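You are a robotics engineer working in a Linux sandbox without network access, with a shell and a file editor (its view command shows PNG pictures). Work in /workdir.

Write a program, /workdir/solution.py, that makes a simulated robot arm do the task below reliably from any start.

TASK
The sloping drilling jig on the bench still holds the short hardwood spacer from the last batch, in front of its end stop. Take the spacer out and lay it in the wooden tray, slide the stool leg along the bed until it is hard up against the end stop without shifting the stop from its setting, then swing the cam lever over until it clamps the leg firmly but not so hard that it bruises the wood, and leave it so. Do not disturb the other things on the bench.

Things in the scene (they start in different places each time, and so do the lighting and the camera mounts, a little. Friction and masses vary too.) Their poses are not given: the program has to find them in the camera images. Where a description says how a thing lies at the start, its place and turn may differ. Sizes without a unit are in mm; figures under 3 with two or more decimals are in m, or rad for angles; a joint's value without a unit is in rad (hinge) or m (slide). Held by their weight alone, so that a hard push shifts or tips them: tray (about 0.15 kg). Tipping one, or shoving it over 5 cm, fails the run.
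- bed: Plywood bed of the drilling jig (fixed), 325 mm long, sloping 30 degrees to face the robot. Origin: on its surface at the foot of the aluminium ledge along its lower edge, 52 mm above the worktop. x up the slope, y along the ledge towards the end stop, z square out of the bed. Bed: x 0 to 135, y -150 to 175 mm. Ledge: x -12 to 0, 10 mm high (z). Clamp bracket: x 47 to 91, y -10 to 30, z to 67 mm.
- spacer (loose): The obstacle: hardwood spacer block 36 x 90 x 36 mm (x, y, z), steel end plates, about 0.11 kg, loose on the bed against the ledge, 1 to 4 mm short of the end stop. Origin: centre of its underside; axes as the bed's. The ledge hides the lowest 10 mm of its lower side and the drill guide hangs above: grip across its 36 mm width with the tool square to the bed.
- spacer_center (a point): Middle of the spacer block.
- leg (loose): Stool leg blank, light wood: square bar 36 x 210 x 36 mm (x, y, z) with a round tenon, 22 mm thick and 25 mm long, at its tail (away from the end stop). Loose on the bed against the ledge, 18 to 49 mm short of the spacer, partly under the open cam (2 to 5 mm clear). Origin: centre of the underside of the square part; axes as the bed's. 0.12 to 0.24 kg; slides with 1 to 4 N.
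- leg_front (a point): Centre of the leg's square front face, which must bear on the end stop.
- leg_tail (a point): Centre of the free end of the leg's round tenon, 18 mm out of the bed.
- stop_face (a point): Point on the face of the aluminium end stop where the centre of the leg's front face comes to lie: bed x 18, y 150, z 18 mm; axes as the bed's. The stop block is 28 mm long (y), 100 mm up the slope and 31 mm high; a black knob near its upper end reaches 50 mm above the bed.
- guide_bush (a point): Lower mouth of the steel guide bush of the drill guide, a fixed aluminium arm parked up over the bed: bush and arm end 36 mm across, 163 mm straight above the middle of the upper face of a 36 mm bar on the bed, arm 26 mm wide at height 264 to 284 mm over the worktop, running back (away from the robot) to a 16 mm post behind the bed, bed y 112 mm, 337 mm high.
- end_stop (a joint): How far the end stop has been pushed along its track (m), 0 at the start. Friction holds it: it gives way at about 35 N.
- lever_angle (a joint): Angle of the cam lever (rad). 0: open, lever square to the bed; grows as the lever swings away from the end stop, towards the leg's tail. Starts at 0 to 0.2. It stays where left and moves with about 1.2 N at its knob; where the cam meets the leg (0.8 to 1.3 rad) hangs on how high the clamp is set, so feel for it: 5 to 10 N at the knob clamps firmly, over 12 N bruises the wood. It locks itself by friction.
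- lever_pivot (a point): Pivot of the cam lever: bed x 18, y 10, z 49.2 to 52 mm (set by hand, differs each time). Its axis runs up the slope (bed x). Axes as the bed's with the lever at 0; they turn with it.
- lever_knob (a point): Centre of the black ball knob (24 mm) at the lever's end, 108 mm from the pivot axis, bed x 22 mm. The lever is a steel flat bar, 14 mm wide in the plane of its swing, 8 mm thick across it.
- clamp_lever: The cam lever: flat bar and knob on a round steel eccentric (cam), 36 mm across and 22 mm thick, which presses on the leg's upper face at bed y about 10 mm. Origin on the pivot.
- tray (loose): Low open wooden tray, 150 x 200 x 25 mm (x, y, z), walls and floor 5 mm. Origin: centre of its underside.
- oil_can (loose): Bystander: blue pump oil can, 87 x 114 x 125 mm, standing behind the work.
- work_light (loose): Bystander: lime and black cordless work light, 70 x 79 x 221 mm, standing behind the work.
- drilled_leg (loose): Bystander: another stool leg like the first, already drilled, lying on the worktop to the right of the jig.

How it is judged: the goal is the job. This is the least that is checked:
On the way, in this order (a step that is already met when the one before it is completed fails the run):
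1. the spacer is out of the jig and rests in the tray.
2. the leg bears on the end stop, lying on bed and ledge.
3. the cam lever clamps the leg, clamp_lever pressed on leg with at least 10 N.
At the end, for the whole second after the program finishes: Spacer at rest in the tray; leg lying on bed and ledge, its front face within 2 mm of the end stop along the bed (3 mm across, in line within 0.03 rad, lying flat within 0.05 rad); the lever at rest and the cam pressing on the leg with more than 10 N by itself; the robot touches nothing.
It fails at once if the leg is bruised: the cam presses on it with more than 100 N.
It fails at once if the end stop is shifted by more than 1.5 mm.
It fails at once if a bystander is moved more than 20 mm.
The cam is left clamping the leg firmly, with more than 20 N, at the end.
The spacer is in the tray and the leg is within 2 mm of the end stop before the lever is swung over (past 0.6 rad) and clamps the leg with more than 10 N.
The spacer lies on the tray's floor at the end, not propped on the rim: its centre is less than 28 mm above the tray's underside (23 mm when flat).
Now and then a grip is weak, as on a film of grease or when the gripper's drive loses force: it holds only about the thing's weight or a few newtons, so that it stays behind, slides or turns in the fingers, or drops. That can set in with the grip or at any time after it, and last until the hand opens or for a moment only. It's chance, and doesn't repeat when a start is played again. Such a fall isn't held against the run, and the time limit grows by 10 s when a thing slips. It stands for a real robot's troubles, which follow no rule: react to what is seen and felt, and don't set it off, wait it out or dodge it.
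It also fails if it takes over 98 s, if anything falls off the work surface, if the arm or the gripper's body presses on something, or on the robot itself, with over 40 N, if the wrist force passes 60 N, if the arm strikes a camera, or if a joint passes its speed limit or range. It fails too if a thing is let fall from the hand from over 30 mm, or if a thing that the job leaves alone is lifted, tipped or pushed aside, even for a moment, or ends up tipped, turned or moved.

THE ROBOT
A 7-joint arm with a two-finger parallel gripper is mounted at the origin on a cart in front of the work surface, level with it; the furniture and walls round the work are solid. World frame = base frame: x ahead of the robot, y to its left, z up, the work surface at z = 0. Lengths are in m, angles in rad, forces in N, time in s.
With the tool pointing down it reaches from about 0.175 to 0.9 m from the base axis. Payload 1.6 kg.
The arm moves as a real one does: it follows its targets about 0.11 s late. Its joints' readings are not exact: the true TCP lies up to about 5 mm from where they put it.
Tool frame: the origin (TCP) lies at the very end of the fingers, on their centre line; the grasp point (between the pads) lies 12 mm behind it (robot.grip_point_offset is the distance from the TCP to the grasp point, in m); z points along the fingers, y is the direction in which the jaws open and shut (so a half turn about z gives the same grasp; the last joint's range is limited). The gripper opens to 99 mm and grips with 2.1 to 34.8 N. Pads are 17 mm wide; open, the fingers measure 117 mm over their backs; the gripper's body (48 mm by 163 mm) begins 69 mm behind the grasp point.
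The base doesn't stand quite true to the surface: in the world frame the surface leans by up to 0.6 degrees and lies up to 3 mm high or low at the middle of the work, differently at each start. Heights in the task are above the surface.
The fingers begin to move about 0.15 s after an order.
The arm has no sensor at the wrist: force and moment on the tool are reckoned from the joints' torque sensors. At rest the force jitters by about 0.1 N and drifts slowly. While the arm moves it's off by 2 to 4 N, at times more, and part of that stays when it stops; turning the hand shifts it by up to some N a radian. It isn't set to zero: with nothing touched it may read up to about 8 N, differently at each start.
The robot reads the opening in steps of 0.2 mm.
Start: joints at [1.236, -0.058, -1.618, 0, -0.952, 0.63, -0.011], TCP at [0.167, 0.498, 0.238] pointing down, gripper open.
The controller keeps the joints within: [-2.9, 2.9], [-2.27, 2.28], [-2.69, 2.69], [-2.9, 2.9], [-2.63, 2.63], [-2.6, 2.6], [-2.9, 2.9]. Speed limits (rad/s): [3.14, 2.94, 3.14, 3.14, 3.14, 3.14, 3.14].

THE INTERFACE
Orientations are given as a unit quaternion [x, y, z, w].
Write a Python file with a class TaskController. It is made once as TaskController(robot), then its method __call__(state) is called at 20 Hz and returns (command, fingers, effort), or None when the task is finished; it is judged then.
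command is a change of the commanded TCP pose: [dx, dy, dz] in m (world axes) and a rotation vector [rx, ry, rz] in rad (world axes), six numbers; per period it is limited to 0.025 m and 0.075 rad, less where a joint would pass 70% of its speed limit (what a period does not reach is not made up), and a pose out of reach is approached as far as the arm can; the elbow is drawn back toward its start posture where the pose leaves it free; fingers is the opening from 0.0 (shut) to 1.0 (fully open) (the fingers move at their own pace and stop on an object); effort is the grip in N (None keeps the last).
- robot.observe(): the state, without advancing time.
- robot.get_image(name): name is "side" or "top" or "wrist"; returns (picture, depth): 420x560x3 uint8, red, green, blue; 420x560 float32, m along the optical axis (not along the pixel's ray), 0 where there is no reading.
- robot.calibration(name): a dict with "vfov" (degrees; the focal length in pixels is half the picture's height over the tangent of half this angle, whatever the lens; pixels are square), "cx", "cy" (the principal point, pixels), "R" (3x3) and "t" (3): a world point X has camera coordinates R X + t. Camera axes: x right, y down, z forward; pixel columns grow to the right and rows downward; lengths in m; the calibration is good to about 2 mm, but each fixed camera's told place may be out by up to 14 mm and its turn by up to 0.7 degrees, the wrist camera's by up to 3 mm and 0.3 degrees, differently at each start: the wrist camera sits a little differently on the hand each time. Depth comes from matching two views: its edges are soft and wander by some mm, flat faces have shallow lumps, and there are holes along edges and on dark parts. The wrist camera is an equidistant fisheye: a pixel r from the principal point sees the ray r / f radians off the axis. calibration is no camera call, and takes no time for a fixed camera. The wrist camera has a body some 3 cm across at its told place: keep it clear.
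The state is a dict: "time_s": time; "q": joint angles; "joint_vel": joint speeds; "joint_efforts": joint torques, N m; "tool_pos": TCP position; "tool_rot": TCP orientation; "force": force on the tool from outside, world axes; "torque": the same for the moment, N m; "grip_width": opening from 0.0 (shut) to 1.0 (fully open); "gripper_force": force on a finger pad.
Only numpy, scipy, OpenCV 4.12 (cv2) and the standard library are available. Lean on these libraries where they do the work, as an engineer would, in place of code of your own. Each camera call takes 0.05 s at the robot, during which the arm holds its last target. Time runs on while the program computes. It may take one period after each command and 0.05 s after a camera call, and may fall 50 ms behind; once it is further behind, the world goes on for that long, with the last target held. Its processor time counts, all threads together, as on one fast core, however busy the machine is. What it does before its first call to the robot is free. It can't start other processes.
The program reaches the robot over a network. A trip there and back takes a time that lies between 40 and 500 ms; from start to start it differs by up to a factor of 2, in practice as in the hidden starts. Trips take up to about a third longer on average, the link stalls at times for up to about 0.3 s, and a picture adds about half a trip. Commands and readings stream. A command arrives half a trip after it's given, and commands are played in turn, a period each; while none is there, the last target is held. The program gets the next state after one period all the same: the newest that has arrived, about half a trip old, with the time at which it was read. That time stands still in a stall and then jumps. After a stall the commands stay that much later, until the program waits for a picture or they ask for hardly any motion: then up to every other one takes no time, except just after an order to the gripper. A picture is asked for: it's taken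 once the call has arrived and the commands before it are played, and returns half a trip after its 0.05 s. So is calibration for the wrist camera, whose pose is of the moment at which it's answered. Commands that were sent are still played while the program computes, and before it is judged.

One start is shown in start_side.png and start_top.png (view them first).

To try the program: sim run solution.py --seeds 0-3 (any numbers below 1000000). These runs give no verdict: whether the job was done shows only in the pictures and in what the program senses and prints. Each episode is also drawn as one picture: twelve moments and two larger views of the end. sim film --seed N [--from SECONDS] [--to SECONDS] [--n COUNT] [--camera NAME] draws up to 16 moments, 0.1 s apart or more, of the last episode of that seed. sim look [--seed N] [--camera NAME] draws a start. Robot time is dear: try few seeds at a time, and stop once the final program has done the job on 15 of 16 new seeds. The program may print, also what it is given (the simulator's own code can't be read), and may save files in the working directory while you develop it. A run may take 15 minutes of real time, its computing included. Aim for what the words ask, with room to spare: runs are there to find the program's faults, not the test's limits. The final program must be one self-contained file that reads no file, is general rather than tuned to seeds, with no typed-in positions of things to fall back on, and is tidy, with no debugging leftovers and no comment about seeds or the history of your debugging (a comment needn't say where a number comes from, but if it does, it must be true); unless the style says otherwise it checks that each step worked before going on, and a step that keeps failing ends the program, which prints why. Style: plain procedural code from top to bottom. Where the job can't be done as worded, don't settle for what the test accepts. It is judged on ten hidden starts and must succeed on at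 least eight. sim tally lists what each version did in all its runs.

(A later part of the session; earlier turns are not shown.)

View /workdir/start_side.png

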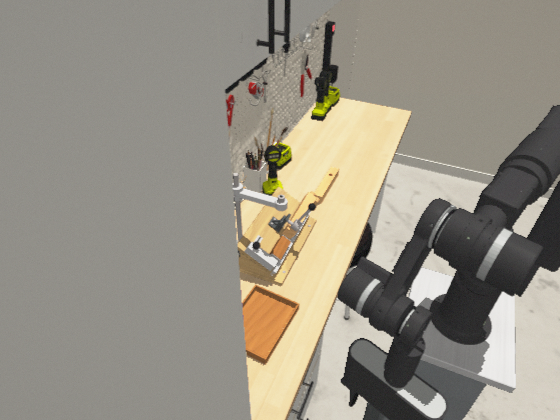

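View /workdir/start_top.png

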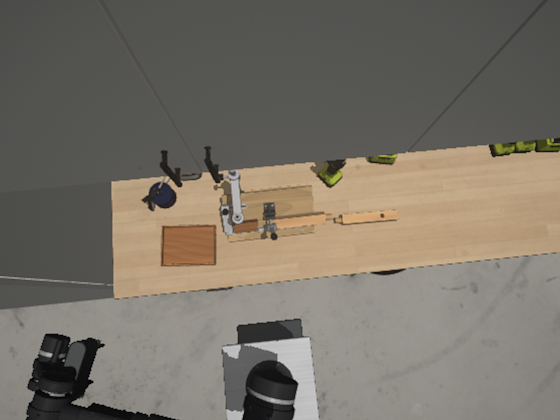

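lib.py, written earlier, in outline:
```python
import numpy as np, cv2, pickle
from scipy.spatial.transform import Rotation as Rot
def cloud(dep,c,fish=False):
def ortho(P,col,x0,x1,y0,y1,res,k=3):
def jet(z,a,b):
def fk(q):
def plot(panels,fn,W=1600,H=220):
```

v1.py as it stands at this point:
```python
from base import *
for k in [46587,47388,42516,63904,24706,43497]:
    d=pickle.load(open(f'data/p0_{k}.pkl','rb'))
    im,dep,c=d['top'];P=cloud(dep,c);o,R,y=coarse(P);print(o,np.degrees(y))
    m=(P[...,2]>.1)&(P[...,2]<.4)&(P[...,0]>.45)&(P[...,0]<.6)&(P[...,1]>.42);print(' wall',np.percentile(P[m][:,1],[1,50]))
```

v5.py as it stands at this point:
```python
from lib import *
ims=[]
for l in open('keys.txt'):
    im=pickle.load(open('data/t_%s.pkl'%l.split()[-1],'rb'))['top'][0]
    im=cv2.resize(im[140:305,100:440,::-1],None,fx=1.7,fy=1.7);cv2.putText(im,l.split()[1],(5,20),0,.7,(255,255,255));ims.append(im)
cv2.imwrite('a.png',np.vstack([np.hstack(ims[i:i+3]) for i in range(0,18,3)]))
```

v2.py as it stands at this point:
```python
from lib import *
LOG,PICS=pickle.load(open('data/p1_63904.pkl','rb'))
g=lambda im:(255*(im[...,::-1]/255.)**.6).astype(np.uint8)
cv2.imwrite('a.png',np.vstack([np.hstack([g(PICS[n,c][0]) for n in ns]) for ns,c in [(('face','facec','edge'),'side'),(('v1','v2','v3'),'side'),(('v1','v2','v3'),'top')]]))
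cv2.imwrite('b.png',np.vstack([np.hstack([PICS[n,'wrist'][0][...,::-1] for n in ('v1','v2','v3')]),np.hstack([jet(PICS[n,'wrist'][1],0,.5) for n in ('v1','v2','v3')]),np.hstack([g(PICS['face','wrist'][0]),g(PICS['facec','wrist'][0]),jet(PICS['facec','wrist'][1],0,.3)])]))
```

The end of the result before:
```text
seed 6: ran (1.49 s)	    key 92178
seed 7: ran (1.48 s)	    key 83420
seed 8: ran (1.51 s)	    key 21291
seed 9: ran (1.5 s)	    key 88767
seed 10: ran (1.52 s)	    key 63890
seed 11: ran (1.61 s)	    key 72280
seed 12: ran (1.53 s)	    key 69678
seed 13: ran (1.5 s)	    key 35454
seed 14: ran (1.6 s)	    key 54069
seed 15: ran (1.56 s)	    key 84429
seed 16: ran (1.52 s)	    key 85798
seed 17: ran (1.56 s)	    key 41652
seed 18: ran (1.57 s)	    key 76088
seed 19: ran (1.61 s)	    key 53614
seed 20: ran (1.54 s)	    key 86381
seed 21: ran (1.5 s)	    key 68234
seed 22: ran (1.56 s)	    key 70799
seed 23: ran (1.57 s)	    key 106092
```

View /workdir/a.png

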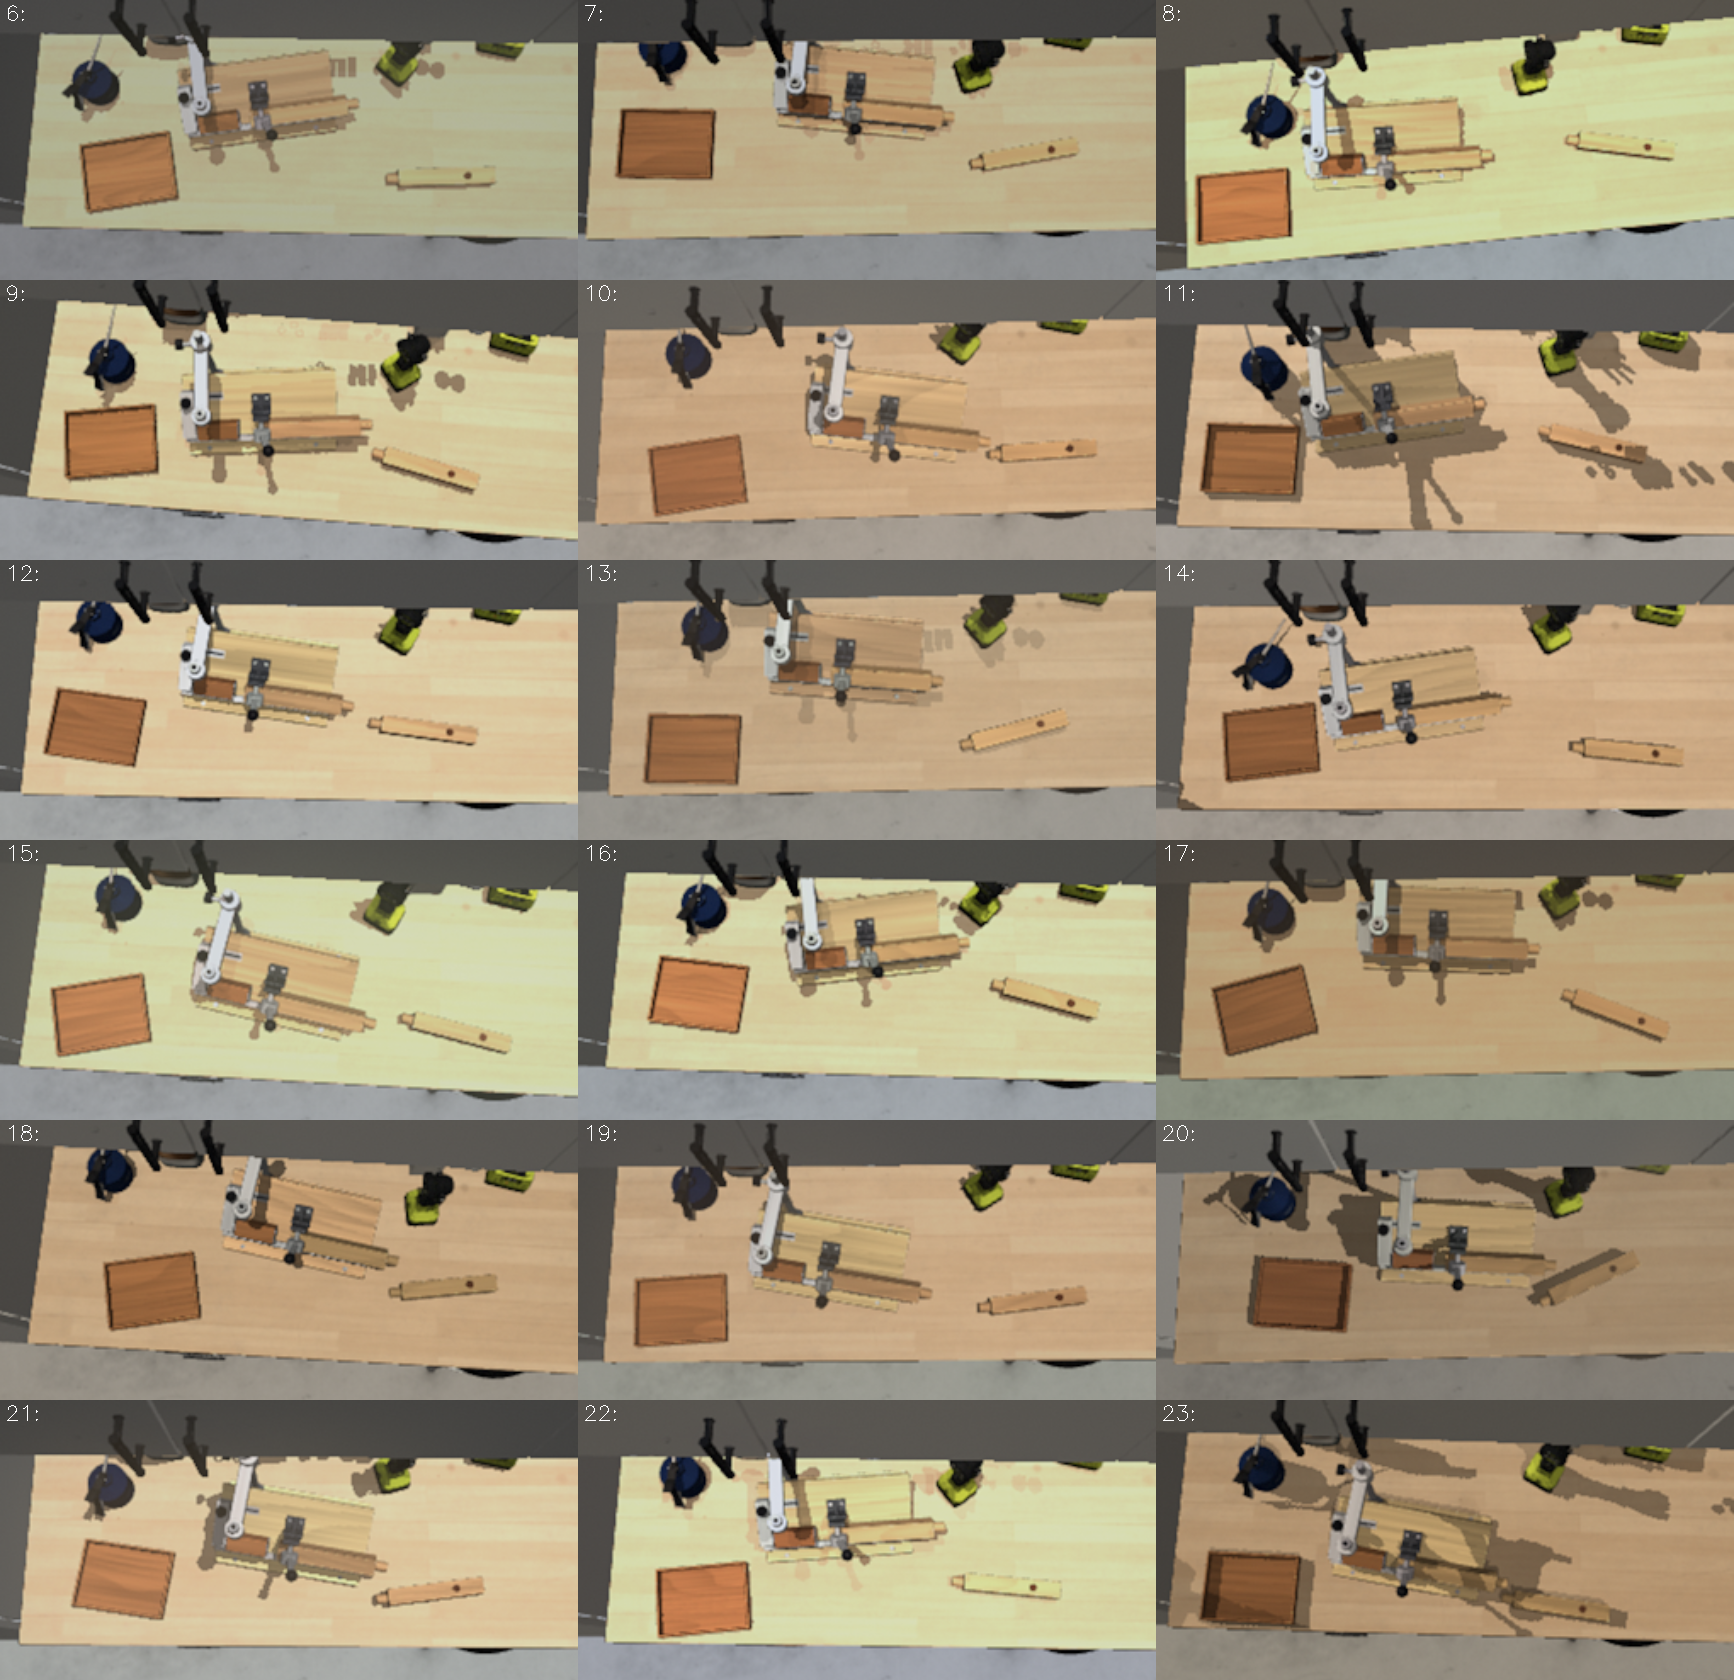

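```bash
cd /workdir; cat > solution.py <<'E'
"""Clear the spacer out of the drilling jig, slide the stool leg up to the end stop and clamp it.

The job is one generator, do_job: each value it yields is the command for one control period.
Poses are 4x4 matrices. Lengths are in m, except inside mm() and boxes().
"""
import itertools
from types import SimpleNamespace

import cv2
import numpy as np
from scipy import ndimage
from scipy.optimize import least_squares
from scipy.spatial import cKDTree
from scipy.spatial.transform import Rotation


class StepFailed(Exception):
    """A step of the job could not be done."""


# ---------------------------------------------------------------- geometry

def mm(*values):
    return np.array(values, float) / 1000


def boxes(*rows):
    """Axis-aligned boxes from rows of (x0, x1, y0, y1, z0, z1) in mm."""
    return mm(*rows).reshape(-1, 3, 2)


def pose(position=(0, 0, 0), rotation=np.eye(3)):
    frame = np.eye(4)
    frame[:3, :3], frame[:3, 3] = rotation, position
    return frame


def turn(x=0.0, y=0.0, z=0.0):
    """The pose that turns by a rotation vector."""
    return pose(rotation=Rotation.from_rotvec([x, y, z]).as_matrix())


def shifted(frame, offset):
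    return pose(frame[:3, 3] + offset, frame[:3, :3])


def to_world(frame, points):
    return points @ frame[:3, :3].T + frame[:3, 3]


def to_local(frame, points):
    return (points - frame[:3, 3]) @ frame[:3, :3]


def unit(vector):
    return vector / np.linalg.norm(vector)


def shortest_turn(source, target):
    return Rotation.align_vectors([target], [source])[0]


def box_distance(solid, points):
    """Signed distance from each point to the nearest box of a solid."""
    excess = np.abs(points[..., None, :] - solid.mean(2)) - np.ptp(solid, axis=2) / 2
    return (np.linalg.norm(np.maximum(excess, 0), axis=-1) + np.minimum(excess.max(-1), 0)).min(-1)


def box_skin(solid, spacing=0.012):
    """Points spread over the faces of a solid."""
    grids = [itertools.product(*(np.linspace(a, b, 2 + int((b - a) / spacing)) for a, b in box))
             for box in solid]
    points = np.array(list(itertools.chain(*grids)))
    return points[box_distance(solid, points) > -1e-6]


# ---------------------------------------------------------------- the jig and the hand

PERIOD = 0.05
UP = np.array([0.0, 0.0, 1.0])
SLOPE = np.radians(30)
BAR = 0.036                    # width and height of spacer and leg
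SPACER_LENGTH = 0.090
TENON_LENGTH = 0.025
SEATED_SHOULDER = -0.060       # bed y of the leg's shoulder when its front is on the end stop
PIVOT = mm(22, 10, 50.6)       # centre of the knob's arc
LEVER_RADIUS = 0.108
KNOB_RADIUS = 0.012
TRAY_SIZE = mm(150, 200)
TRAY_FLOOR = 0.005

# The bench frame is level, on the worktop below the bed's origin.
BENCH_IN_BED = turn(y=SLOPE) @ pose(mm(0, 0, -52))

# In the bed frame:
BED = boxes((-12, 135, -150, 175, -20, 0), (-12, 0, -150, 175, -20, 10), (3, 103, 150, 178, -20, 31))
SPACER_AT_START = boxes((0, 36, 57.5, 147.5, -20, 36))
LEG_TRACK = boxes((0, 36, -227, 40, -20, 36))
CLAMP = boxes((47, 91, -10, 30, 0, 67), (7, 47, -10, 28, 36, 77), (10, 34, -24, 22, 77, 172))
STOP_KNOB = boxes((72, 100, 151, 177, 31, 50))
# In the bench frame:
GUIDE = boxes((-21, 170, 94, 130, 255, 290), (135, 170, 94, 160, 0, 337))
JIG_FOOT = boxes((-37, 130, -150, 175, 0, 14))

# In the tool frame:
MAX_OPENING = 0.099
FINGER_HALF_WIDTH = 0.009
BODY_HALF_THICKNESS = 0.024
PICK_OPENING = 0.060
FINGER_SKIN = box_skin(boxes((-9, 9, 30, 37, -70, 0), (-9, 9, -37, -30, -70, 0)))
HAND_SKIN = box_skin(boxes((-24, 24, -82, 82, -170, -75),       # body
                           (-20, 20, -20, 20, -265, -170),      # neck
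                           (-40, 40, -40, 40, -330, -265),      # wrist joint
                           (-87, -57, -36, -6, -165, -135)))    # camera

# Tool pointing down with the camera on the far side: the middle of the last joint's range.
TOOL_DOWN = turn(y=np.pi)
# Tool square to the bed, jaws up and down the slope, camera towards the end stop or the tail.
CAMERA_TO_STOP = TOOL_DOWN @ turn(z=np.pi / 2)
CAMERA_TO_TAIL = TOOL_DOWN @ turn(z=-np.pi / 2)

GRIP_FORCE = 30.0
BUMP_FORCE = 15.0              # change of force that ends a move meant to touch nothing
SEAT_FORCE = 9.0               # on the end stop, over the leg's sliding friction
CLAMP_FORCE = 7.5              # at the knob
LEVER_DRAG = 1.2               # at the knob, while the cam is clear of the leg


# ---------------------------------------------------------------- seeing

def take_picture(arm, name):
    """One camera's colours and world points (NaN where there is no depth)."""
    colour, depth = arm.robot.get_image(name)
    lens = arm.robot.calibration(name)
    rows, columns = depth.shape
    focal = rows / 2 / np.tan(np.radians(lens["vfov"]) / 2)
    u, v = np.meshgrid((np.arange(columns) - lens["cx"]) / focal, (np.arange(rows) - lens["cy"]) / focal)
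    camera = np.linalg.inv(pose(lens["t"], lens["R"]))
    if name == "wrist":
        angle = np.maximum(np.hypot(u, v), 1e-9)
        u, v = u * np.tan(angle) / angle, v * np.tan(angle) / angle
        camera = shifted(camera, arm.target[:3, :3] @ arm.camera_shift)
    rays = np.dstack([u, v, np.ones_like(u)])
    points = to_world(camera, rays * np.where(depth > 0, depth, np.nan)[..., None])
    smooth = cv2.morphologyEx(depth, cv2.MORPH_GRADIENT, np.ones((3, 3))) < 0.05 * depth
    return SimpleNamespace(colour=colour.astype(np.float32), points=points, smooth=smooth, eye=camera[:3, 3])


def blobs(mask, least):
    """The connected parts of a mask that have at least this many pixels, largest first."""
    labels, _ = ndimage.label(mask)
    sizes = np.bincount(labels.ravel())
    return [labels == i for i in np.argsort(-sizes) if i > 0 and sizes[i] >= least]


def cleaned(mask, size):
    """The mask with pinholes filled and parts thinner than size removed."""
    closed = cv2.morphologyEx(mask.astype(np.uint8), cv2.MORPH_CLOSE, np.ones((3, 3)))
    return cv2.morphologyEx(closed, cv2.MORPH_OPEN, np.ones((size, size))) > 0


def enclosing_rectangle(frame, points):
    """Pose (y along its length) and size of the smallest rectangle round points in a frame's xy plane."""
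    centre, size, degrees = cv2.minAreaRect(np.float32(to_local(frame, points)[:, :2] * 1000))
    angle = np.radians(degrees + (90 if size[0] > size[1] else 0))
    angle = (angle + np.pi / 2) % np.pi - np.pi / 2
    return frame @ pose(mm(*centre, 0)) @ turn(z=angle), mm(*sorted(size))


def measure_camera_shift(arm):
    """Correction to the wrist camera's told place, from where it sees the open hand."""
    view = take_picture(arm, "wrist")
    x, y, z = to_local(arm.target, view.points).reshape(-1, 3).T
    body = x[(abs(x + BODY_HALF_THICKNESS) < 0.007) & (abs(y) < 0.04) & (z < -0.09)]
    on_pads = (abs(x) < 0.005) & (abs(z + 0.023) < 0.015) & (abs(abs(y) - MAX_OPENING / 2) < 0.008)
    left, right = y[on_pads & (y > 0)], y[on_pads & (y < 0)]
    if min(len(body), len(left), len(right)) < 20:
        return np.zeros(3)
    return -np.array([np.median(body) + BODY_HALF_THICKNESS, (np.median(left) + np.median(right)) / 2, 0])


def fit_bed(view, bed, solid, gates):
    """Refine the bed's pose by fitting a solid and the worktop to the points within each gate of them."""
    def distance(points):
        return np.minimum(box_distance(solid, points), to_local(BENCH_IN_BED, points)[:, 2])

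    def correction(change):
        return pose(change[:3]) @ turn(*change[3:] * 10)

    seen = view.points[view.smooth]
    x, y, z = to_local(bed, seen).T
    seen = seen[(x > -0.15) & (x < 0.15) & (y > -0.165) & (y < 0.2) & (z < 0.06)]
    seen = seen[::len(seen) // 4000 + 1]
    for gate in gates:
        near = to_local(bed, seen)
        near = near[abs(distance(near)) < gate]
        if len(near) < max(300, 0.5 * len(seen)):
            raise StepFailed("the jig's shape does not fit the picture")
        fit = least_squares(lambda change: np.r_[distance(to_local(correction(change), near)), 0.3 * change],
                            np.zeros(6), loss="soft_l1", f_scale=gate / 5, x_scale=0.01, ftol=1e-4, max_nfev=12)
        bed = bed @ correction(fit.x)
    return bed


def find_bed(top):
    """The bed's pose from above: the largest raised patch, with the drill guide's arm over it."""
    x, y, z = np.moveaxis(top.points, -1, 0)
    raised = (x > 0.25) & (np.hypot(x, y) < 0.9) & (z > 0.055) & (z < 0.15)
    for patch in blobs(cleaned(raised, 15), 1000):
        outline, _ = enclosing_rectangle(np.eye(4), top.points[patch & raised])
        over_patch = np.hypot(x - outline[0, 3], y - outline[1, 3]) < 0.2
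        for guide in blobs(over_patch & (z > 0.245) & (z < 0.315), 60):
            points = to_local(outline, top.points[guide])
            origin = [np.percentile(points[:, 0], 1) - GUIDE[0, 0, 0], np.median(points[:, 1]) - GUIDE[0, 1].mean(), 0]
            bed = outline @ pose(origin) @ np.linalg.inv(BENCH_IN_BED)
            return fit_bed(top, bed, np.vstack([BED, SPACER_AT_START, LEG_TRACK]), (0.03, 0.012))
    raise StepFailed("the jig is not in the top picture")


def find_tray(top, bench):
    """The tray's pose: the low patch, redder than the worktop, that best matches its size."""
    low = (abs(to_local(bench, top.points)[..., 2]) < 0.035) & (np.linalg.norm(top.points, axis=-1) < 0.9)
    low &= top.points[..., 0] > 0.25
    tint = (top.colour[..., 1] + 1) / (top.colour[..., 0] + 1)
    worktop = np.median(tint[low])
    found = []
    for share in (0.72, 0.78, 0.84, 0.9):
        for patch in blobs(cleaned(low & (tint < share * worktop), 9), 800):
            tray, size = enclosing_rectangle(bench, top.points[patch & low])
            found.append((abs(size - TRAY_SIZE).sum(), tray))
    error, tray = min(found, key=lambda match: match[0], default=(np.inf, None))
    if error > 0.05:
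        raise StepFailed("the tray is not in the top picture")
    return tray


def upper_face(points):
    """A frame in the plane of the largest upward-facing flat among the points, and the points on it."""
    a, b, c = points[np.random.default_rng(0).integers(len(points), size=(3, 100))]
    normals = np.cross(b - a, c - a)
    normals /= np.linalg.norm(normals, axis=1, keepdims=True) + 1e-12
    members = (abs(points @ normals.T - (a * normals).sum(1)) < 0.0015) & (abs(normals[:, 2]) > 0.65)
    face = points[members[:, members.sum(0).argmax()]]
    if len(face) < 100:
        return None, face
    normal = np.linalg.svd(face - face.mean(0), full_matrices=False)[2][2]
    return pose(face.mean(0), shortest_turn(UP, normal * np.sign(normal[2])).as_matrix()), face


def find_spacer(view, bed, least_length=0.072):
    """Pose of the spacer's centre (y along it, z out of its upper face), or None if it is not seen."""
    red, green, blue = np.moveaxis(view.colour, -1, 0)
    on_bench = to_local(bed @ BENCH_IN_BED, view.points)
    x, y, z = np.moveaxis(on_bench, -1, 0)
    mask = (green < 0.85 * red) & (blue < 0.75 * red) & (z > 0.029) & (z < 0.22) & (x < 0.15) & (y > -0.05)
    mask[mask] = box_distance(np.vstack([BED, LEG_TRACK, CLAMP]), to_local(bed, view.points[mask])) > 0.005
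    for patch in blobs(cleaned(mask, 7), 500):
        plane, face = upper_face(view.points[patch & mask][::2])
        if plane is not None:
            top, (width, length) = enclosing_rectangle(plane, face)
            if abs(width - BAR) < 0.01 and least_length < length < SPACER_LENGTH + 0.008:
                return top @ pose([0, 0, -BAR / 2])
    return None


def find_leg(view, bed):
    """Bed x of the middle of the leg's tail end, and bed y of its shoulder."""
    x, y, z = to_local(bed, view.points[view.smooth]).T
    top = (abs(z - BAR) < 0.003) & (abs(x - BAR / 2) < 0.03) & (y < -0.015) & (y > -0.23)
    bands = np.arange(-0.23, -0.015, 0.001)
    counts = ndimage.uniform_filter1d(np.histogram(y[top], bands)[0].astype(float), 3)
    if top.sum() < 200:
        raise StepFailed("the leg is not seen on the bed")
    shoulder = bands[np.argmax(counts > 0.4 * counts.max())]
    return np.mean(np.percentile(x[top & (abs(y - shoulder - 0.012) < 0.012)], [3, 97])), shoulder


def knob_centre(angle):
    return PIVOT + LEVER_RADIUS * np.array([0, -np.sin(angle), np.cos(angle)])


def find_knob(view, bed):
    """The lever's angle, and its knob's centre in the bed frame."""
    points = to_local(bed, view.points[view.smooth & (view.colour.max(-1) < 110)])
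    x, y, z = (points - PIVOT).T
    points = points[(abs(x) < 0.02) & (abs(np.hypot(y, z) - LEVER_RADIUS) < 0.018) & (z > 0) & (y < 0.025)]

    def off_ball(centre):
        return np.linalg.norm(points - centre, axis=1) - KNOB_RADIUS

    guess = max(map(knob_centre, np.arange(-0.1, 1.7, 0.02)), key=lambda c: (abs(off_ball(c)) < 0.003).sum())
    on_ball = abs(off_ball(guess)) < 0.006
    if on_ball.sum() < 40:
        raise StepFailed("the lever's knob is not seen")
    centre = least_squares(lambda c: off_ball(c)[on_ball], guess, loss="cauchy", f_scale=0.0007, x_scale=0.01).x
    return np.arctan2(PIVOT[1] - centre[1], centre[2] - PIVOT[2]), centre


# ---------------------------------------------------------------- moving

def tool_pose(arm):
    return pose(arm.state["tool_pos"], Rotation.from_quat(arm.state["tool_rot"]).as_matrix())


def opening(arm):
    return arm.state["grip_width"] * MAX_OPENING


def step(arm, target):
    """Command a tool pose for one period."""
    rotation = Rotation.from_matrix(target[:3, :3] @ arm.target[:3, :3].T).as_rotvec()
    command = np.r_[target[:3, 3] - arm.target[:3, 3], rotation]
    arm.target = target
    yield command, arm.opening / MAX_OPENING, GRIP_FORCE


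def hold(arm, seconds):
    """Keep the target; returns the mean force meanwhile."""
    forces = []
    for _ in range(round(seconds / PERIOD)):
        yield from step(arm, arm.target)
        forces.append(arm.state["force"])
    return np.mean(forces, axis=0)


def settle(arm):
    """Keep the target until fresh readings show the arm at rest."""
    yield from hold(arm, 0.2)
    for _ in range(30):
        before = arm.state
        yield from hold(arm, PERIOD)
        elapsed = arm.state["time_s"] - before["time_s"]
        if np.linalg.norm(arm.state["tool_pos"] - before["tool_pos"]) < 0.004 * elapsed:
            return


def pose_numbers(frame):
    """Position, tilt from vertical and spin. Blending these never takes the last joint the long way round."""
    tilt = shortest_turn(-UP, frame[:3, 2])
    spin = (tilt.as_matrix() @ TOOL_DOWN[:3, :3]).T @ frame[:3, 0]
    return np.r_[frame[:3, 3], tilt.as_rotvec(), np.arctan2(spin[1], spin[0])]


def glide(arm, goal, speed=0.2, stop=lambda: False):
    """Move straight to a pose at a mean speed, easing in and out. False if stop() ended it early."""
    start = pose_numbers(arm.target)
    change = pose_numbers(goal) - start
    length, tilt, spin = np.linalg.norm(change[:3]), np.linalg.norm(change[3:6]), abs(change[6])
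    seconds = max(length / speed, 2.5 * np.sqrt(length), tilt / 0.6, np.hypot(tilt, spin) / 0.85, PERIOD)
    for share in np.linspace(0, 1, int(np.ceil(seconds / PERIOD)) + 1)[1:]:
        numbers = start + change * share ** 2 * (3 - 2 * share)
        yield from step(arm, pose(numbers[:3]) @ turn(*numbers[3:6]) @ TOOL_DOWN @ turn(z=numbers[6]))
        if stop():
            return False
    return True


def move(arm, goal, speed=0.2):
    """A glide that is meant to touch nothing."""
    before = arm.state["force"]
    if not (yield from glide(arm, goal, speed, lambda: np.linalg.norm(arm.state["force"] - before) > BUMP_FORCE)):
        yield from glide(arm, tool_pose(arm))
        raise StepFailed("the hand ran into something")


def feel(arm, direction, distance, speed, baseline, force):
    """Creep along a direction until something pushes back with this force. False if nothing does."""
    felt = 0
    for _ in range(int(distance / (speed * PERIOD))):
        yield from step(arm, shifted(arm.target, direction * speed * PERIOD))
        felt = felt + 1 if (baseline - arm.state["force"]) @ direction > force else 0
        if felt >= 2:
            return True
    return False


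def set_fingers(arm, width):
    """Order an opening and wait until the fingers have stopped."""
    arm.opening = width
    yield from hold(arm, 0.45)
    for _ in range(20):
        before = arm.state
        yield from hold(arm, 0.15)
        still = arm.state["time_s"] > before["time_s"] and abs(arm.state["grip_width"] - before["grip_width"]) < 0.003
        if still and (abs(opening(arm) - width) < 0.003 or (width < BAR and holds_spacer(arm))):
            return


def holds_spacer(arm):
    return abs(opening(arm) - BAR) < 0.008


def look(arm):
    """Come to rest, take a wrist picture and bring the target in line with where the arm got to."""
    yield from hold(arm, 0.25)
    view = take_picture(arm, "wrist")
    arm.state = arm.robot.observe()
    arm.target = tool_pose(arm)
    return view


# ---------------------------------------------------------------- step 0: find the things

def spacer_lookout(bed, y=0.105):
    """A tool pose in front of the drill guide from which the camera sees bed and bench about bed y."""
    return bed @ pose([-0.06, y, 0.12]) @ turn(x=0.3) @ CAMERA_TO_STOP


def survey(arm):
    """Find jig and tray from above, then the jig from close by. Returns the scene and the close view."""
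    top = take_picture(arm, "top")
    arm.camera_shift = measure_camera_shift(arm)
    rough_bed = find_bed(top)
    rough_tray = find_tray(top, rough_bed @ BENCH_IN_BED)

    arm.opening = PICK_OPENING
    yield from move(arm, spacer_lookout(rough_bed))
    view = yield from look(arm)
    bed = fit_bed(view, rough_bed, np.vstack([BED, SPACER_AT_START, LEG_TRACK]), (0.03, 0.01, 0.005))

    # The top camera's error is the same for the jig as for the things round it.
    correction = bed @ np.linalg.inv(rough_bed)
    points = to_world(correction, top.points[top.smooth])
    _, y, z = to_local(bed @ BENCH_IN_BED, points).T
    beyond_stop = (points[:, 0] > 0.35) & (y > 0.2) & (y < 0.8) & (z > 0.06) & (z < 0.5)
    return SimpleNamespace(bed=bed, tray=correction @ rough_tray, clutter=cKDTree(points[beyond_stop])), view


# ---------------------------------------------------------------- step 1: spacer into the tray

def clearance(scene, tool, skin):
    """How near a part of the hand comes to the jig, the worktop or the clutter, up to 30 mm."""
    points = to_world(tool, skin)
    on_bench = to_local(scene.bed @ BENCH_IN_BED, points)
    return min(box_distance(np.vstack([BED, LEG_TRACK, CLAMP, STOP_KNOB]), to_local(scene.bed, points)).min(),
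               box_distance(np.vstack([GUIDE, JIG_FOOT]), on_bench).min(), on_bench[:, 2].min(),
               scene.clutter.query(points, distance_upper_bound=0.04)[0].min() - 0.01, 0.03)


def plan_grip(scene, spacer):
    """The tool pose across the spacer's width that has the most room, leaning no more than pays."""
    best, best_score = None, -np.inf
    for pitch, along, lean, side in itertools.product((0, 0.25, -0.25), (0, 0.015, -0.015),
                                                      (0.3, 0.15, 0.45, 0, -0.2, -0.4), (1, -1)):
        penalty = 0.06 * abs(pitch) + 0.4 * abs(along) + 0.015 * abs(lean - 0.3)
        tool = spacer @ pose([0, along, 0]) @ TOOL_DOWN @ turn(z=side * np.pi / 2) @ turn(x=pitch) @ turn(y=-lean)
        if 0.015 - penalty <= best_score or not -1.5 < pose_numbers(tool)[6] < 2.3:
            continue
        room = min(3 * clearance(scene, tool, FINGER_SKIN), clearance(scene, tool, HAND_SKIN), 0.015)
        if room > 0.003 and room - penalty > best_score:
            best, best_score = tool, room - penalty
    if best is None:
        raise StepFailed("there is no room to grip the spacer where it lies")
    return best


def clear_of_guide(scene, tool):
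    """The tool pose drawn towards the robot until the hand can pass along the front of the drill guide."""
    bench = scene.bed @ BENCH_IN_BED
    x, _, z = to_local(bench, to_world(tool, HAND_SKIN)).T
    overlap = x[abs(z - GUIDE[0, 2].mean()) < 0.035].max() - GUIDE[0, 0, 0] + 0.02
    past_guide = to_local(bench, tool[:3, 3])[1] > 0.27
    return tool if past_guide else shifted(tool, -bench[:3, 0] * max(overlap, 0))


def pick_spacer(arm, scene, spacer):
    """Grip the spacer and draw it out into the open; the hand comes out even if the spacer stays behind."""
    grip = plan_grip(scene, spacer)
    above = grip @ pose([0, 0, -max(0.035, 0.085 - grip[2, 3])])
    outside = clear_of_guide(scene, above)
    arm.opening = PICK_OPENING
    yield from move(arm, outside)
    yield from move(arm, above, 0.08)
    yield from move(arm, grip, 0.04)
    yield from set_fingers(arm, 0)
    if not holds_spacer(arm):
        yield from set_fingers(arm, PICK_OPENING)
    yield from glide(arm, above, 0.06)
    yield from move(arm, outside, 0.1)


def over_tray(scene, in_hand):
    """The tool pose that lays the spacer, held at this pose in the tool frame, flat in the tray."""
    lying = scene.tray @ pose([0, 0, TRAY_FLOOR + BAR / 2])
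    tools = [lying @ turn(z=angle) @ np.linalg.inv(in_hand) for angle in np.arange(8) * np.pi / 4]
    spin = pose_numbers(scene.tray @ CAMERA_TO_STOP)[6]
    return max((tool for tool in tools if -1.5 < pose_numbers(tool)[6] < 2.5),
               key=lambda tool: clearance(scene, tool, HAND_SKIN) - 0.005 * abs(pose_numbers(tool)[6] - spin))


def lay_in_tray(arm, scene, in_hand):
    """Carry the spacer to the tray, lower it until it touches and let go. Ends early if it is lost."""
    def lost():
        return not holds_spacer(arm)

    if not (yield from glide(arm, shifted(over_tray(scene, in_hand), 0.07 * UP), stop=lost)):
        return
    seen = find_spacer((yield from look(arm)), scene.bed, least_length=0.04)
    if lost():
        return
    if seen is not None:
        in_hand = np.linalg.inv(arm.target) @ seen
    near_floor = shifted(over_tray(scene, in_hand), (0.008 if seen is not None else 0.035) * UP)
    yield from move(arm, shifted(near_floor, 0.04 * UP))
    if not (yield from glide(arm, near_floor, 0.07, lost)):
        return
    yield from settle(arm)
    baseline = yield from hold(arm, 0.15)
    touched = yield from feel(arm, -UP, 0.018 if seen is not None else 0.045, 0.008, baseline, 4.0)
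    if not touched and not lost():
        print("the tray's floor was not felt; the spacer has slid up in the fingers")
    yield from glide(arm, shifted(arm.target, 0.0015 * UP))
    yield from set_fingers(arm, PICK_OPENING)


def search_spacer(arm, scene):
    """Look for the spacer below the empty hand, then all along the way it was carried."""
    if holds_spacer(arm):
        raise StepFailed("the spacer is stuck in the hand")
    arm.opening = MAX_OPENING if to_local(scene.bed, arm.target[:3, 3])[1] > 0.25 else PICK_OPENING
    yield from glide(arm, arm.target @ pose([0, 0, -max(0.13 - arm.target[2, 3], 0.02)]), 0.15)
    arm.opening = MAX_OPENING
    tray_y = to_local(scene.bed, scene.tray[:3, 3])[1]
    for lookout in [arm.target] + [spacer_lookout(scene.bed, y) for y in (0.105, 0.19, tray_y - 0.03)]:
        yield from move(arm, lookout)
        spacer = find_spacer((yield from look(arm)), scene.bed)
        if spacer is not None:
            return spacer
    raise StepFailed("the spacer is nowhere to be seen")


def lies_in_tray(scene, spacer):
    corners = np.array(list(itertools.product((-1, 1), (-1, 1), (-1,)))) * [BAR, SPACER_LENGTH, BAR] / 2
    corners = to_local(scene.tray, to_world(spacer, corners))
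    return (abs(corners[:, :2]) < TRAY_SIZE / 2 + 0.005).all() and (corners[:, 2] < TRAY_FLOOR + 0.007).all()


def remove_spacer(arm, scene, view):
    spacer = find_spacer(view, scene.bed)
    if spacer is None:
        spacer = yield from search_spacer(arm, scene)
    for _ in range(4):
        in_hand = np.linalg.inv(plan_grip(scene, spacer)) @ spacer
        yield from pick_spacer(arm, scene, spacer)
        if holds_spacer(arm):
            yield from lay_in_tray(arm, scene, in_hand)
        spacer = yield from search_spacer(arm, scene)
        if lies_in_tray(scene, spacer):
            return
        print("the spacer is not lying in the tray: fetching it again")
    raise StepFailed("the spacer could not be laid in the tray")


# ---------------------------------------------------------------- step 2: leg up to the end stop

LEG_PUSH = turn(y=-0.2) @ CAMERA_TO_TAIL      # leaning away from the things behind the jig


def look_at_jig(arm, scene, tool):
    """Look from a tool pose in the bed frame, and refit the bed for this posture of the arm."""
    yield from move(arm, scene.bed @ tool)
    view = yield from look(arm)
    scene.bed = fit_bed(view, scene.bed, np.vstack([BED, LEG_TRACK]), (0.012, 0.005))
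    return view


def seat_leg(arm, scene):
    """Push the tenon with the side of the shut fingers until the end stop is felt. Returns the last view."""
    def pushing(x, shoulder):
        return scene.bed @ pose([x, shoulder - TENON_LENGTH - FINGER_HALF_WIDTH, 0.010]) @ LEG_PUSH

    arm.opening = 0
    yield from move(arm, scene.bed @ pose(mm(-70, 80, 170)) @ TOOL_DOWN)
    view = yield from look_at_jig(arm, scene, pose(mm(-20, -170, 100)) @ CAMERA_TO_TAIL)
    x, shoulder = find_leg(view, scene.bed)
    for _ in range(3):
        along, out = scene.bed[:3, 1], scene.bed[:3, 2]
        behind = pushing(x + 0.002, shoulder - 0.012)
        yield from move(arm, shifted(behind, 0.045 * out))
        yield from move(arm, behind, 0.07)
        yield from move(arm, pushing(BAR / 2 + 0.001, max(SEATED_SHOULDER - 0.008, shoulder - 0.004)), 0.05)
        yield from settle(arm)
        baseline = yield from hold(arm, 0.2)
        felt = yield from feel(arm, along, 0.018, 0.003, baseline, SEAT_FORCE)
        yield from glide(arm, shifted(arm.target, -0.012 * along))
        yield from move(arm, shifted(arm.target, 0.04 * out))
        view = yield from look_at_jig(arm, scene, pose(mm(0, -85, 130)) @ turn(x=0.15) @ CAMERA_TO_TAIL)
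        x, shoulder = find_leg(view, scene.bed)
        if felt and abs(shoulder - SEATED_SHOULDER) < 0.005 and abs(x - BAR / 2) < 0.004:
            return view
        print("the leg is not up to the end stop: pushing again")
    raise StepFailed("the leg could not be slid up to the end stop")


# ---------------------------------------------------------------- step 3: clamp the leg

def clamp_leg(arm, scene, view):
    angle, knob = find_knob(view, scene.bed)
    offset = knob - knob_centre(angle)

    def pushing(angle, gap=0.0):
        beside = [0, KNOB_RADIUS + FINGER_HALF_WIDTH + gap, -0.010]
        return scene.bed @ pose(knob_centre(angle) + offset) @ turn(x=min(angle, 1.1)) @ pose(beside) @ CAMERA_TO_TAIL

    def resistance(force):
        return force @ (scene.bed @ turn(x=angle))[:3, 1]

    start = pushing(angle, 0.008)
    over = start @ pose([0, 0, -0.04])
    yield from move(arm, shifted(over, -0.08 * scene.bed[:3, 1]))
    yield from move(arm, over)
    yield from move(arm, start, 0.07)
    yield from move(arm, pushing(angle), 0.02)
    free = []
    while angle < 0.7:
        angle += 0.015
        yield from step(arm, pushing(angle))
        free.append(resistance(arm.state["force"]))
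    base = np.mean(free[-12:])
    while angle < 1.5 and np.mean(free[-4:]) - base < 4.5:
        angle += 0.002
        yield from step(arm, pushing(angle))
        free.append(resistance(arm.state["force"]))
    yield from hold(arm, 1.5)
    yield from glide(arm, pushing(angle, 0.004), 0.003)
    yield from hold(arm, 1)
    yield from glide(arm, pushing(angle), 0.003)
    yield from hold(arm, 1)
    yield from glide(arm, pushing(angle, 0.015))
    yield from move(arm, arm.target @ pose([0, 0, -0.04]))
    print(angle, find_knob((yield from look(arm)), scene.bed))


# ---------------------------------------------------------------- the job

def do_job(arm):
    arm.target = tool_pose(arm)
    try:
        scene, view = yield from survey(arm)
        yield from remove_spacer(arm, scene, view)
        view = yield from seat_leg(arm, scene)
        yield from clamp_leg(arm, scene, view)
        print("done: spacer in the tray, leg on the end stop and clamped")
    except StepFailed as reason:
        print("gave up:", reason)


class TaskController:
    def __init__(self, robot):
        self.arm = SimpleNamespace(robot=robot, state=None, target=None,
                                   opening=MAX_OPENING, camera_shift=np.zeros(3))
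        self.job = do_job(self.arm)

    def __call__(self, state):
        self.arm.state = state
        return next(self.job, None)
E
cat > t1.py <<'E'
from lib import *
import solution as S, time
from types import SimpleNamespace as NS
class Fake:
    def __init__(s,d): s.d=d
    def get_image(s,n): return s.d[n][:2]
    def calibration(s,n): return s.d[n][2]
def view(d,n,target=np.eye(4),sh=np.zeros(3)): return S.take_picture(NS(robot=Fake({n:d}),target=target,camera_shift=sh),n)
def ps(T): return np.r_[T[:3,3]*1e3,Rot.from_matrix(T[:3,:3]).as_euler('ZYX',degrees=True)].round(1)
if __name__=='__main__':
  fs=[f'data/p0_{k}.pkl' for k in [46587,47388,42516,63904,24706,43497]]+['data/t_%s.pkl'%l.split()[-1] for l in open('keys.txt')]
  for i,f in enumerate(fs):
    v=view(pickle.load(open(f,'rb'))['top'],'top');t=time.process_time()
    bed=S.find_bed(v);tray=S.find_tray(v,bed@S.BENCH_IN_BED)
    X=S.to_local(bed@S.BENCH_IN_BED,v.points.reshape(-1,3));m=(X[:,2]>.14)&(X[:,2]<.24)&(X[:,1]<-.15)&(X[:,1]>-.45)&(X[:,0]>-.05)
    print(i,ps(bed),ps(tray),round(time.process_time()-t,2),'light',(X[m].min(0)[0],X[m].max(0)[1])*np.ones(2) if m.any() else None)
  LOG,PICS=pickle.load(open('data/p1_63904.pkl','rb'))
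  b0=S.find_bed(view(PICS['start','top'],'top'))
  for n in ('v1','v2','v3'):
    v=view(PICS[n,'wrist'],'wrist');t=time.process_time();bed=S.fit_bed(v,b0,np.vstack([S.BED,S.SPACER_AT_START,S.LEG_TRACK]),(.03,.01,.005));print(ps(bed),time.process_time()-t)
    sp=S.find_spacer(v,bed)
    if sp is not None:
        print(' spacer',ps(np.linalg.inv(bed)@sp));sc=NS(bed=bed,clutter=S.cKDTree(np.ones((1,3))));t=time.process_time();g=S.plan_grip(sc,sp)
        print(' grip',ps(np.linalg.inv(bed)@g),S.clearance(sc,g,S.HAND_SKIN),S.clearance(sc,g,S.FINGER_SKIN),time.process_time()-t,ps(np.linalg.inv(bed)@S.clear_of_guide(sc,g@S.pose([0,0,-.035]))))
    if n!='v2': print(' leg',S.find_leg(v,bed))
    if n=='v1': print(' knob',S.find_knob(v,bed))
E
OMP_NUM_THREADS=1 python3 t1.py
```

```text
0 [588.7  -0.5  56.2 -10.7 -29.6  -0. ] [533.  327.6   4.9 -13.6   0.4  -0. ] 0.15 light [ 0.1768 -0.2559]
1 [605.9  45.7  44.1   6.9 -30.2   0.5] [453.8 411.7  -5.4  -6.7  -0.1   0.4] 0.14 light [ 0.0299 -0.3118]
2 [533.4 -16.6  61.7  -9.2 -29.9   1.2] [504.2 364.   16.3   4.1  -0.2   1. ] 0.16 light [ 0.2265 -0.2078]
3 [487.8  13.6  49.6   2.5 -30.2  -0.2] [456.4 370.8  -3.8   1.8  -0.2  -0.2] 0.15 light [ 0.2122 -0.2465]
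4 [543.  -37.8  42.4  -9.6 -29.5  -0.1] [498.5 357.9  -9.4   7.2   0.5   0. ] 0.14 light [ 0.2014 -0.1841]
5 [502.1 -25.5  46.4  -0.8 -29.5   0.4] [487.9 402.4  -2.7  -5.5   0.6   0.3] 0.13 light [ 0.2076 -0.2162]
6 [594.7  -3.3  63.7  10.1 -29.6  -0. ] [477.9 304.2  11.9  10.8   0.4  -0. ] 0.14 light [ 0.0606 -0.2797]
7 [616.4 -43.8  51.4  -5.5 -30.5   0.9] [561.1 375.4   4.4  -0.8  -0.6   0.8] 0.14 light [ 0.0901 -0.2126]
8 [530.9  62.3  55.9  -2.  -29.6  -0. ] [480.4 403.2   4.2  -1.2   0.4  -0. ] 0.16 light [ 0.1626 -0.2441]
9 [544.3  24.3  57.1   7.4 -29.4  -0.5] [507.9 371.4   2.6   9.5   0.6  -0.4] 0.14 light [ 0.1088 -0.2696]
10 [ 525.4 -110.3   45.6   -8.5  -29.6    0.5] [455.8 326.2  -2.1   6.6   0.3   0.6] 0.14 light [ 0.2206 -0.1516]
11 [561.9  71.9  55.7   9.5 -30.   -0.3] [482.1 385.1   2.4  -0.3  -0.1  -0.2] 0.17 light [ 0.0748 -0.1913]
12 [569.7  21.5  57.2  -7.5 -30.4   0.1] [510.1 392.3   5.   -6.2  -0.4   0.1] 0.14 light [ 0.1683 -0.2521]
13 [606.8  13.3  64.4  -5.5 -30.3   0.3] [469.7 361.6  12.8  -1.3  -0.3   0.2] 0.14 light [ 0.1159 -0.1523]
14 [534.3  46.8  55.   10.  -30.   -0.4] [494.  356.    1.2   6.9  -0.   -0.3] 0.16 light [ 0.1275 -0.1603]
15 [509.    1.   43.4  -9.4 -29.8   0.9] [472.6 383.   -3.1  13.2  -0.1   0.8] 0.16 light [ 0.2412 -0.1521]
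16 [599.3 -61.2  56.1   9.6 -29.8  -0.8] [516.4 331.7  -0.7  -6.1   0.   -0.7] 0.19 light [ 0.0702 -0.2265]
17 [600.3 -28.7  53.   -2.2 -30.    0.4] [488.2 367.2   3.4  14.1  -0.1   0.3] 0.14 light [ 0.1028 -0.2241]
18 [603.1 -46.5  41.8  -9.8 -30.    0.6] [490.  285.5  -7.2  10.9  -0.1   0.5] 0.18 light [ 0.1216 -0.1502]
19 [533.9  53.4  51.4  -9.4 -30.4   0.2] [476.  387.1  -0.6   3.4  -0.4   0. ] 0.17 light [ 0.2386 -0.2758]
20 [ 544.2 -103.1   67.2   -2.5  -29.8   -0.9] [491.7 244.9  10.4  -4.3   0.1  -0.8] 0.15 light [ 0.1423 -0.1992]
21 [562.  -52.5  67.4  -7.9 -29.8  -0.1] [514.3 328.   14.8  -8.6   0.2  -0.1] 0.15 light [ 0.1869 -0.1697]
22 [585.4   8.6  54.4   3.6 -30.1   0.1] [451.2 322.6   2.7   6.1  -0.1   0.1] 0.12 light [ 0.0898 -0.2318]
23 [490.2  -5.5  57.5  -9.1 -30.4  -0.5] [449.9 353.1   2.2  -2.5  -0.4  -0.5] 0.12 light [ 0.2507 -0.2145]
[481.4  25.5  46.2   3.1 -30.1  -0.5] 0.18383076299999956
 spacer [ 17.6 102.2  17.9   0.3  -0.1  -0.1]
 grip [ 17.6 102.2  17.9  90.2  25.9 179.8] 0.020778027521222313 0.003873635069808142 0.010286355999999941 [-24.  117.5  73.3  90.2  25.9 179.8]
 leg (np.float64(0.016720113886594556), np.float64(-0.17399999999999996))
 knob (np.float64(0.18595793977231995), array([ 0.0218, -0.01  ,  0.1568]))
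[483.9  19.3  47.3   3.5 -30.   -0.8] 0.14338814099999997
 spacer [ 17.2 106.6  17.8   0.5  -0.4  -0.2]
 grip [ 17.2 106.6  17.8  90.3  26.  179.6] 0.024904763045806723 0.0037482520395870833 0.012699969999999894 [-23.5 122.   72.6  90.3  26.  179.6]
[477.8  12.8  45.4   3.4 -30.   -0.1] 0.14590536499999995
 leg (np.float64(0.017289862082803368), np.float64(-0.16299999999999995))
```

```bash
cd /workdir; python3 - <<'E'
s=open('solution.py').read()
def rep(a,b):
    global s
    assert s.count(a)==1,a
    s=s.replace(a,b)
rep("turn(y=-lean)","turn(y=lean)")
a=s.index("def find_leg");b=s.index("def knob_centre")
s=s[:a]+'''def face_points(view, bed, region, name):
    """The points, in the bed frame, within a thin box round a face that is parallel to the bed."""
    points = to_local(bed, view.points[view.smooth])
    low, high = boxes(region)[0].T
    points = points[((points > low) & (points < high)).all(1)]
    if len(points) < 150:
        raise StepFailed(f"the {name} is not seen")
    return points


def lower_edge(values):
    """Where an even spread of values begins."""
    cut = np.percentile(values, 2) + 0.012
    return 2 * np.median(values[values < cut]) - cut


def align_on_stop(view, bed):
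    """The bed's pose, corrected along the ledge by where the end stop is seen."""
    y = face_points(view, bed, (42, 66, 120, 205, 28, 34), "end stop")[:, 1]
    return bed @ pose([0, np.median(y) - BED[2, 1].mean(), 0])


def align_on_bed_end(view, bed):
    """The bed's pose, corrected along the ledge by where its tail end is seen."""
    y = face_points(view, bed, (55, 120, -180, -90, -3, 3), "bed's end")[:, 1]
    return bed @ pose([0, lower_edge(y) - BED[0, 1, 0], 0])


def find_leg(view, bed):
    """Bed x of the middle of the leg's tail end, and bed y of its shoulder."""
    x, y, _ = face_points(view, bed, (-10, 50, -230, -15, 33, 39), "leg").T
    shoulder = lower_edge(y)
    return np.mean(np.percentile(x[y < shoulder + 0.025], [5, 95])), shoulder


'''+s[b:]
rep("""LEG_TRACK]), (0.03, 0.01, 0.005))
""","""LEG_TRACK]), (0.03, 0.01, 0.005))
    bed = align_on_stop(view, bed)
""")
rep("scene.bed = fit_bed(view, scene.bed, np.vstack([BED, LEG_TRACK]), (0.012, 0.005))","scene.bed = align_on_bed_end(view, fit_bed(view, scene.bed, np.vstack([BED, LEG_TRACK]), (0.012, 0.005)))")
open('solution.py','w').write(s)
E
cat > dbg_tail.py <<'E'

# ======== development wrapper
import pickle, inspect
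np.set_printoptions(precision=4,suppress=True,linewidth=200)
LOG=[];VIEWS=[];ARM=[];SC={}
def ps(T): return np.r_[T[:3,3]*1e3,Rotation.from_matrix(T[:3,:3]).as_euler('ZYX',degrees=True)].round(1)
def now(): return '%.1f'%ARM[0].state['time_s']
def wrap(name):
    f=globals()[name]
    def g(*a,**k):
        r=f(*a,**k)
        if name=='take_picture': VIEWS.append(dict(colour=r.colour.astype(np.uint8),points=r.points.astype(np.float32),smooth=r.smooth,t=now(),target=ARM[0].target,bed=SC.get('bed')));return r
        o=r
        if name.startswith('align'): SC['bed']=r;VIEWS[-1]['bed']=r
        if name=='plan_grip': SC['tray']=a[0].tray
        if name in('find_spacer','plan_grip') and r is not None:
            o=np.linalg.inv(SC['bed'])@r
            if o[1,3]>.2: o=np.linalg.inv(SC['tray'])@r
        print(now(),name,ps(o) if getattr(o,'shape',0)==(4,4) else (np.hstack(o) if isinstance(o,tuple) else o),*(['clr %.3f'%clearance(a[0],r,HAND_SKIN)] if name in('plan_grip','over_tray') else []))
        return r
    globals()[name]=g
for n in ['take_picture','measure_camera_shift','align_on_stop','align_on_bed_end','find_spacer','plan_grip','over_tray','find_leg','find_knob']: wrap(n)
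Base=TaskController
class TaskController(Base):
    def __call__(s,st):
        ARM[:]=[s.arm]
        try: r=Base.__call__(s,st)
        except Exception:
            import traceback;print(traceback.format_exc());r=None
        g=s.job;tag=[]
        while g is not None and g.gi_frame is not None: tag.append(g.__name__);g=g.gi_yieldfrom
        LOG.append(dict(st,target=s.arm.target,tag=tag,bed=SC.get('bed')))
        if 'k' not in SC: SC['k']='%d'%(abs(s.arm.robot.calibration('top')['t'][0])*1e6);print('key',SC['k'])
        if r is None or len(LOG)%200==0: pickle.dump((LOG,VIEWS if r is None else [],SC),open('/workdir/data/r_%s.pkl'%SC['k'],'wb'))
        return HOOK(s,r,tag) if 'HOOK' in globals() and r is not None else r
E
cat > go.sh <<'E'
cat solution.py dbg_tail.py $2 > dbg.py; sim run dbg.py --seeds $1
E
sed -i 's/;print(ps(bed),time.process_time()-t)/;bed=(S.align_on_stop if n=="v2" else S.align_on_bed_end)(v,bed);print(ps(bed),time.process_time()-t)/; s/in enumerate(fs)/in enumerate(fs[:0])/' t1.py; python3 t1.py
```

```text
[481.   33.7  46.2   3.1 -30.1  -0.5] 0.7587283820000001
 spacer [17.5 93.9 17.8  0.9  0.2  0.1]
 grip [  17.3  108.9   17.8   91.    22.8 -179.7] 0.019626429401318972 0.00453250691522195 0.2063643810000002 [ -24.6  122.5   74.2   91.    22.8 -179.7]
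 leg (np.float64(0.016466979347279698), np.float64(-0.1843373862191699))
 knob (np.float64(0.25992348833186407), array([ 0.0218, -0.0182,  0.1568]))
[483.7  23.7  47.2   3.5 -30.   -0.8] 0.642597034
 spacer [ 17.2 103.3  17.8  -0.3  -0.5  -0.4]
 grip [  17.2  103.3   17.8  -90.5  -26.1 -179.4] 0.02184758306765998 0.0035913356046732036 0.06220905599999993 [ -23.9  118.8   72.8  -90.5  -26.1 -179.4]
[476.9  28.2  45.4   3.4 -30.   -0.1] 0.6034771400000003
 leg (np.float64(0.01738333392931065), np.float64(-0.17855910716883247))
```

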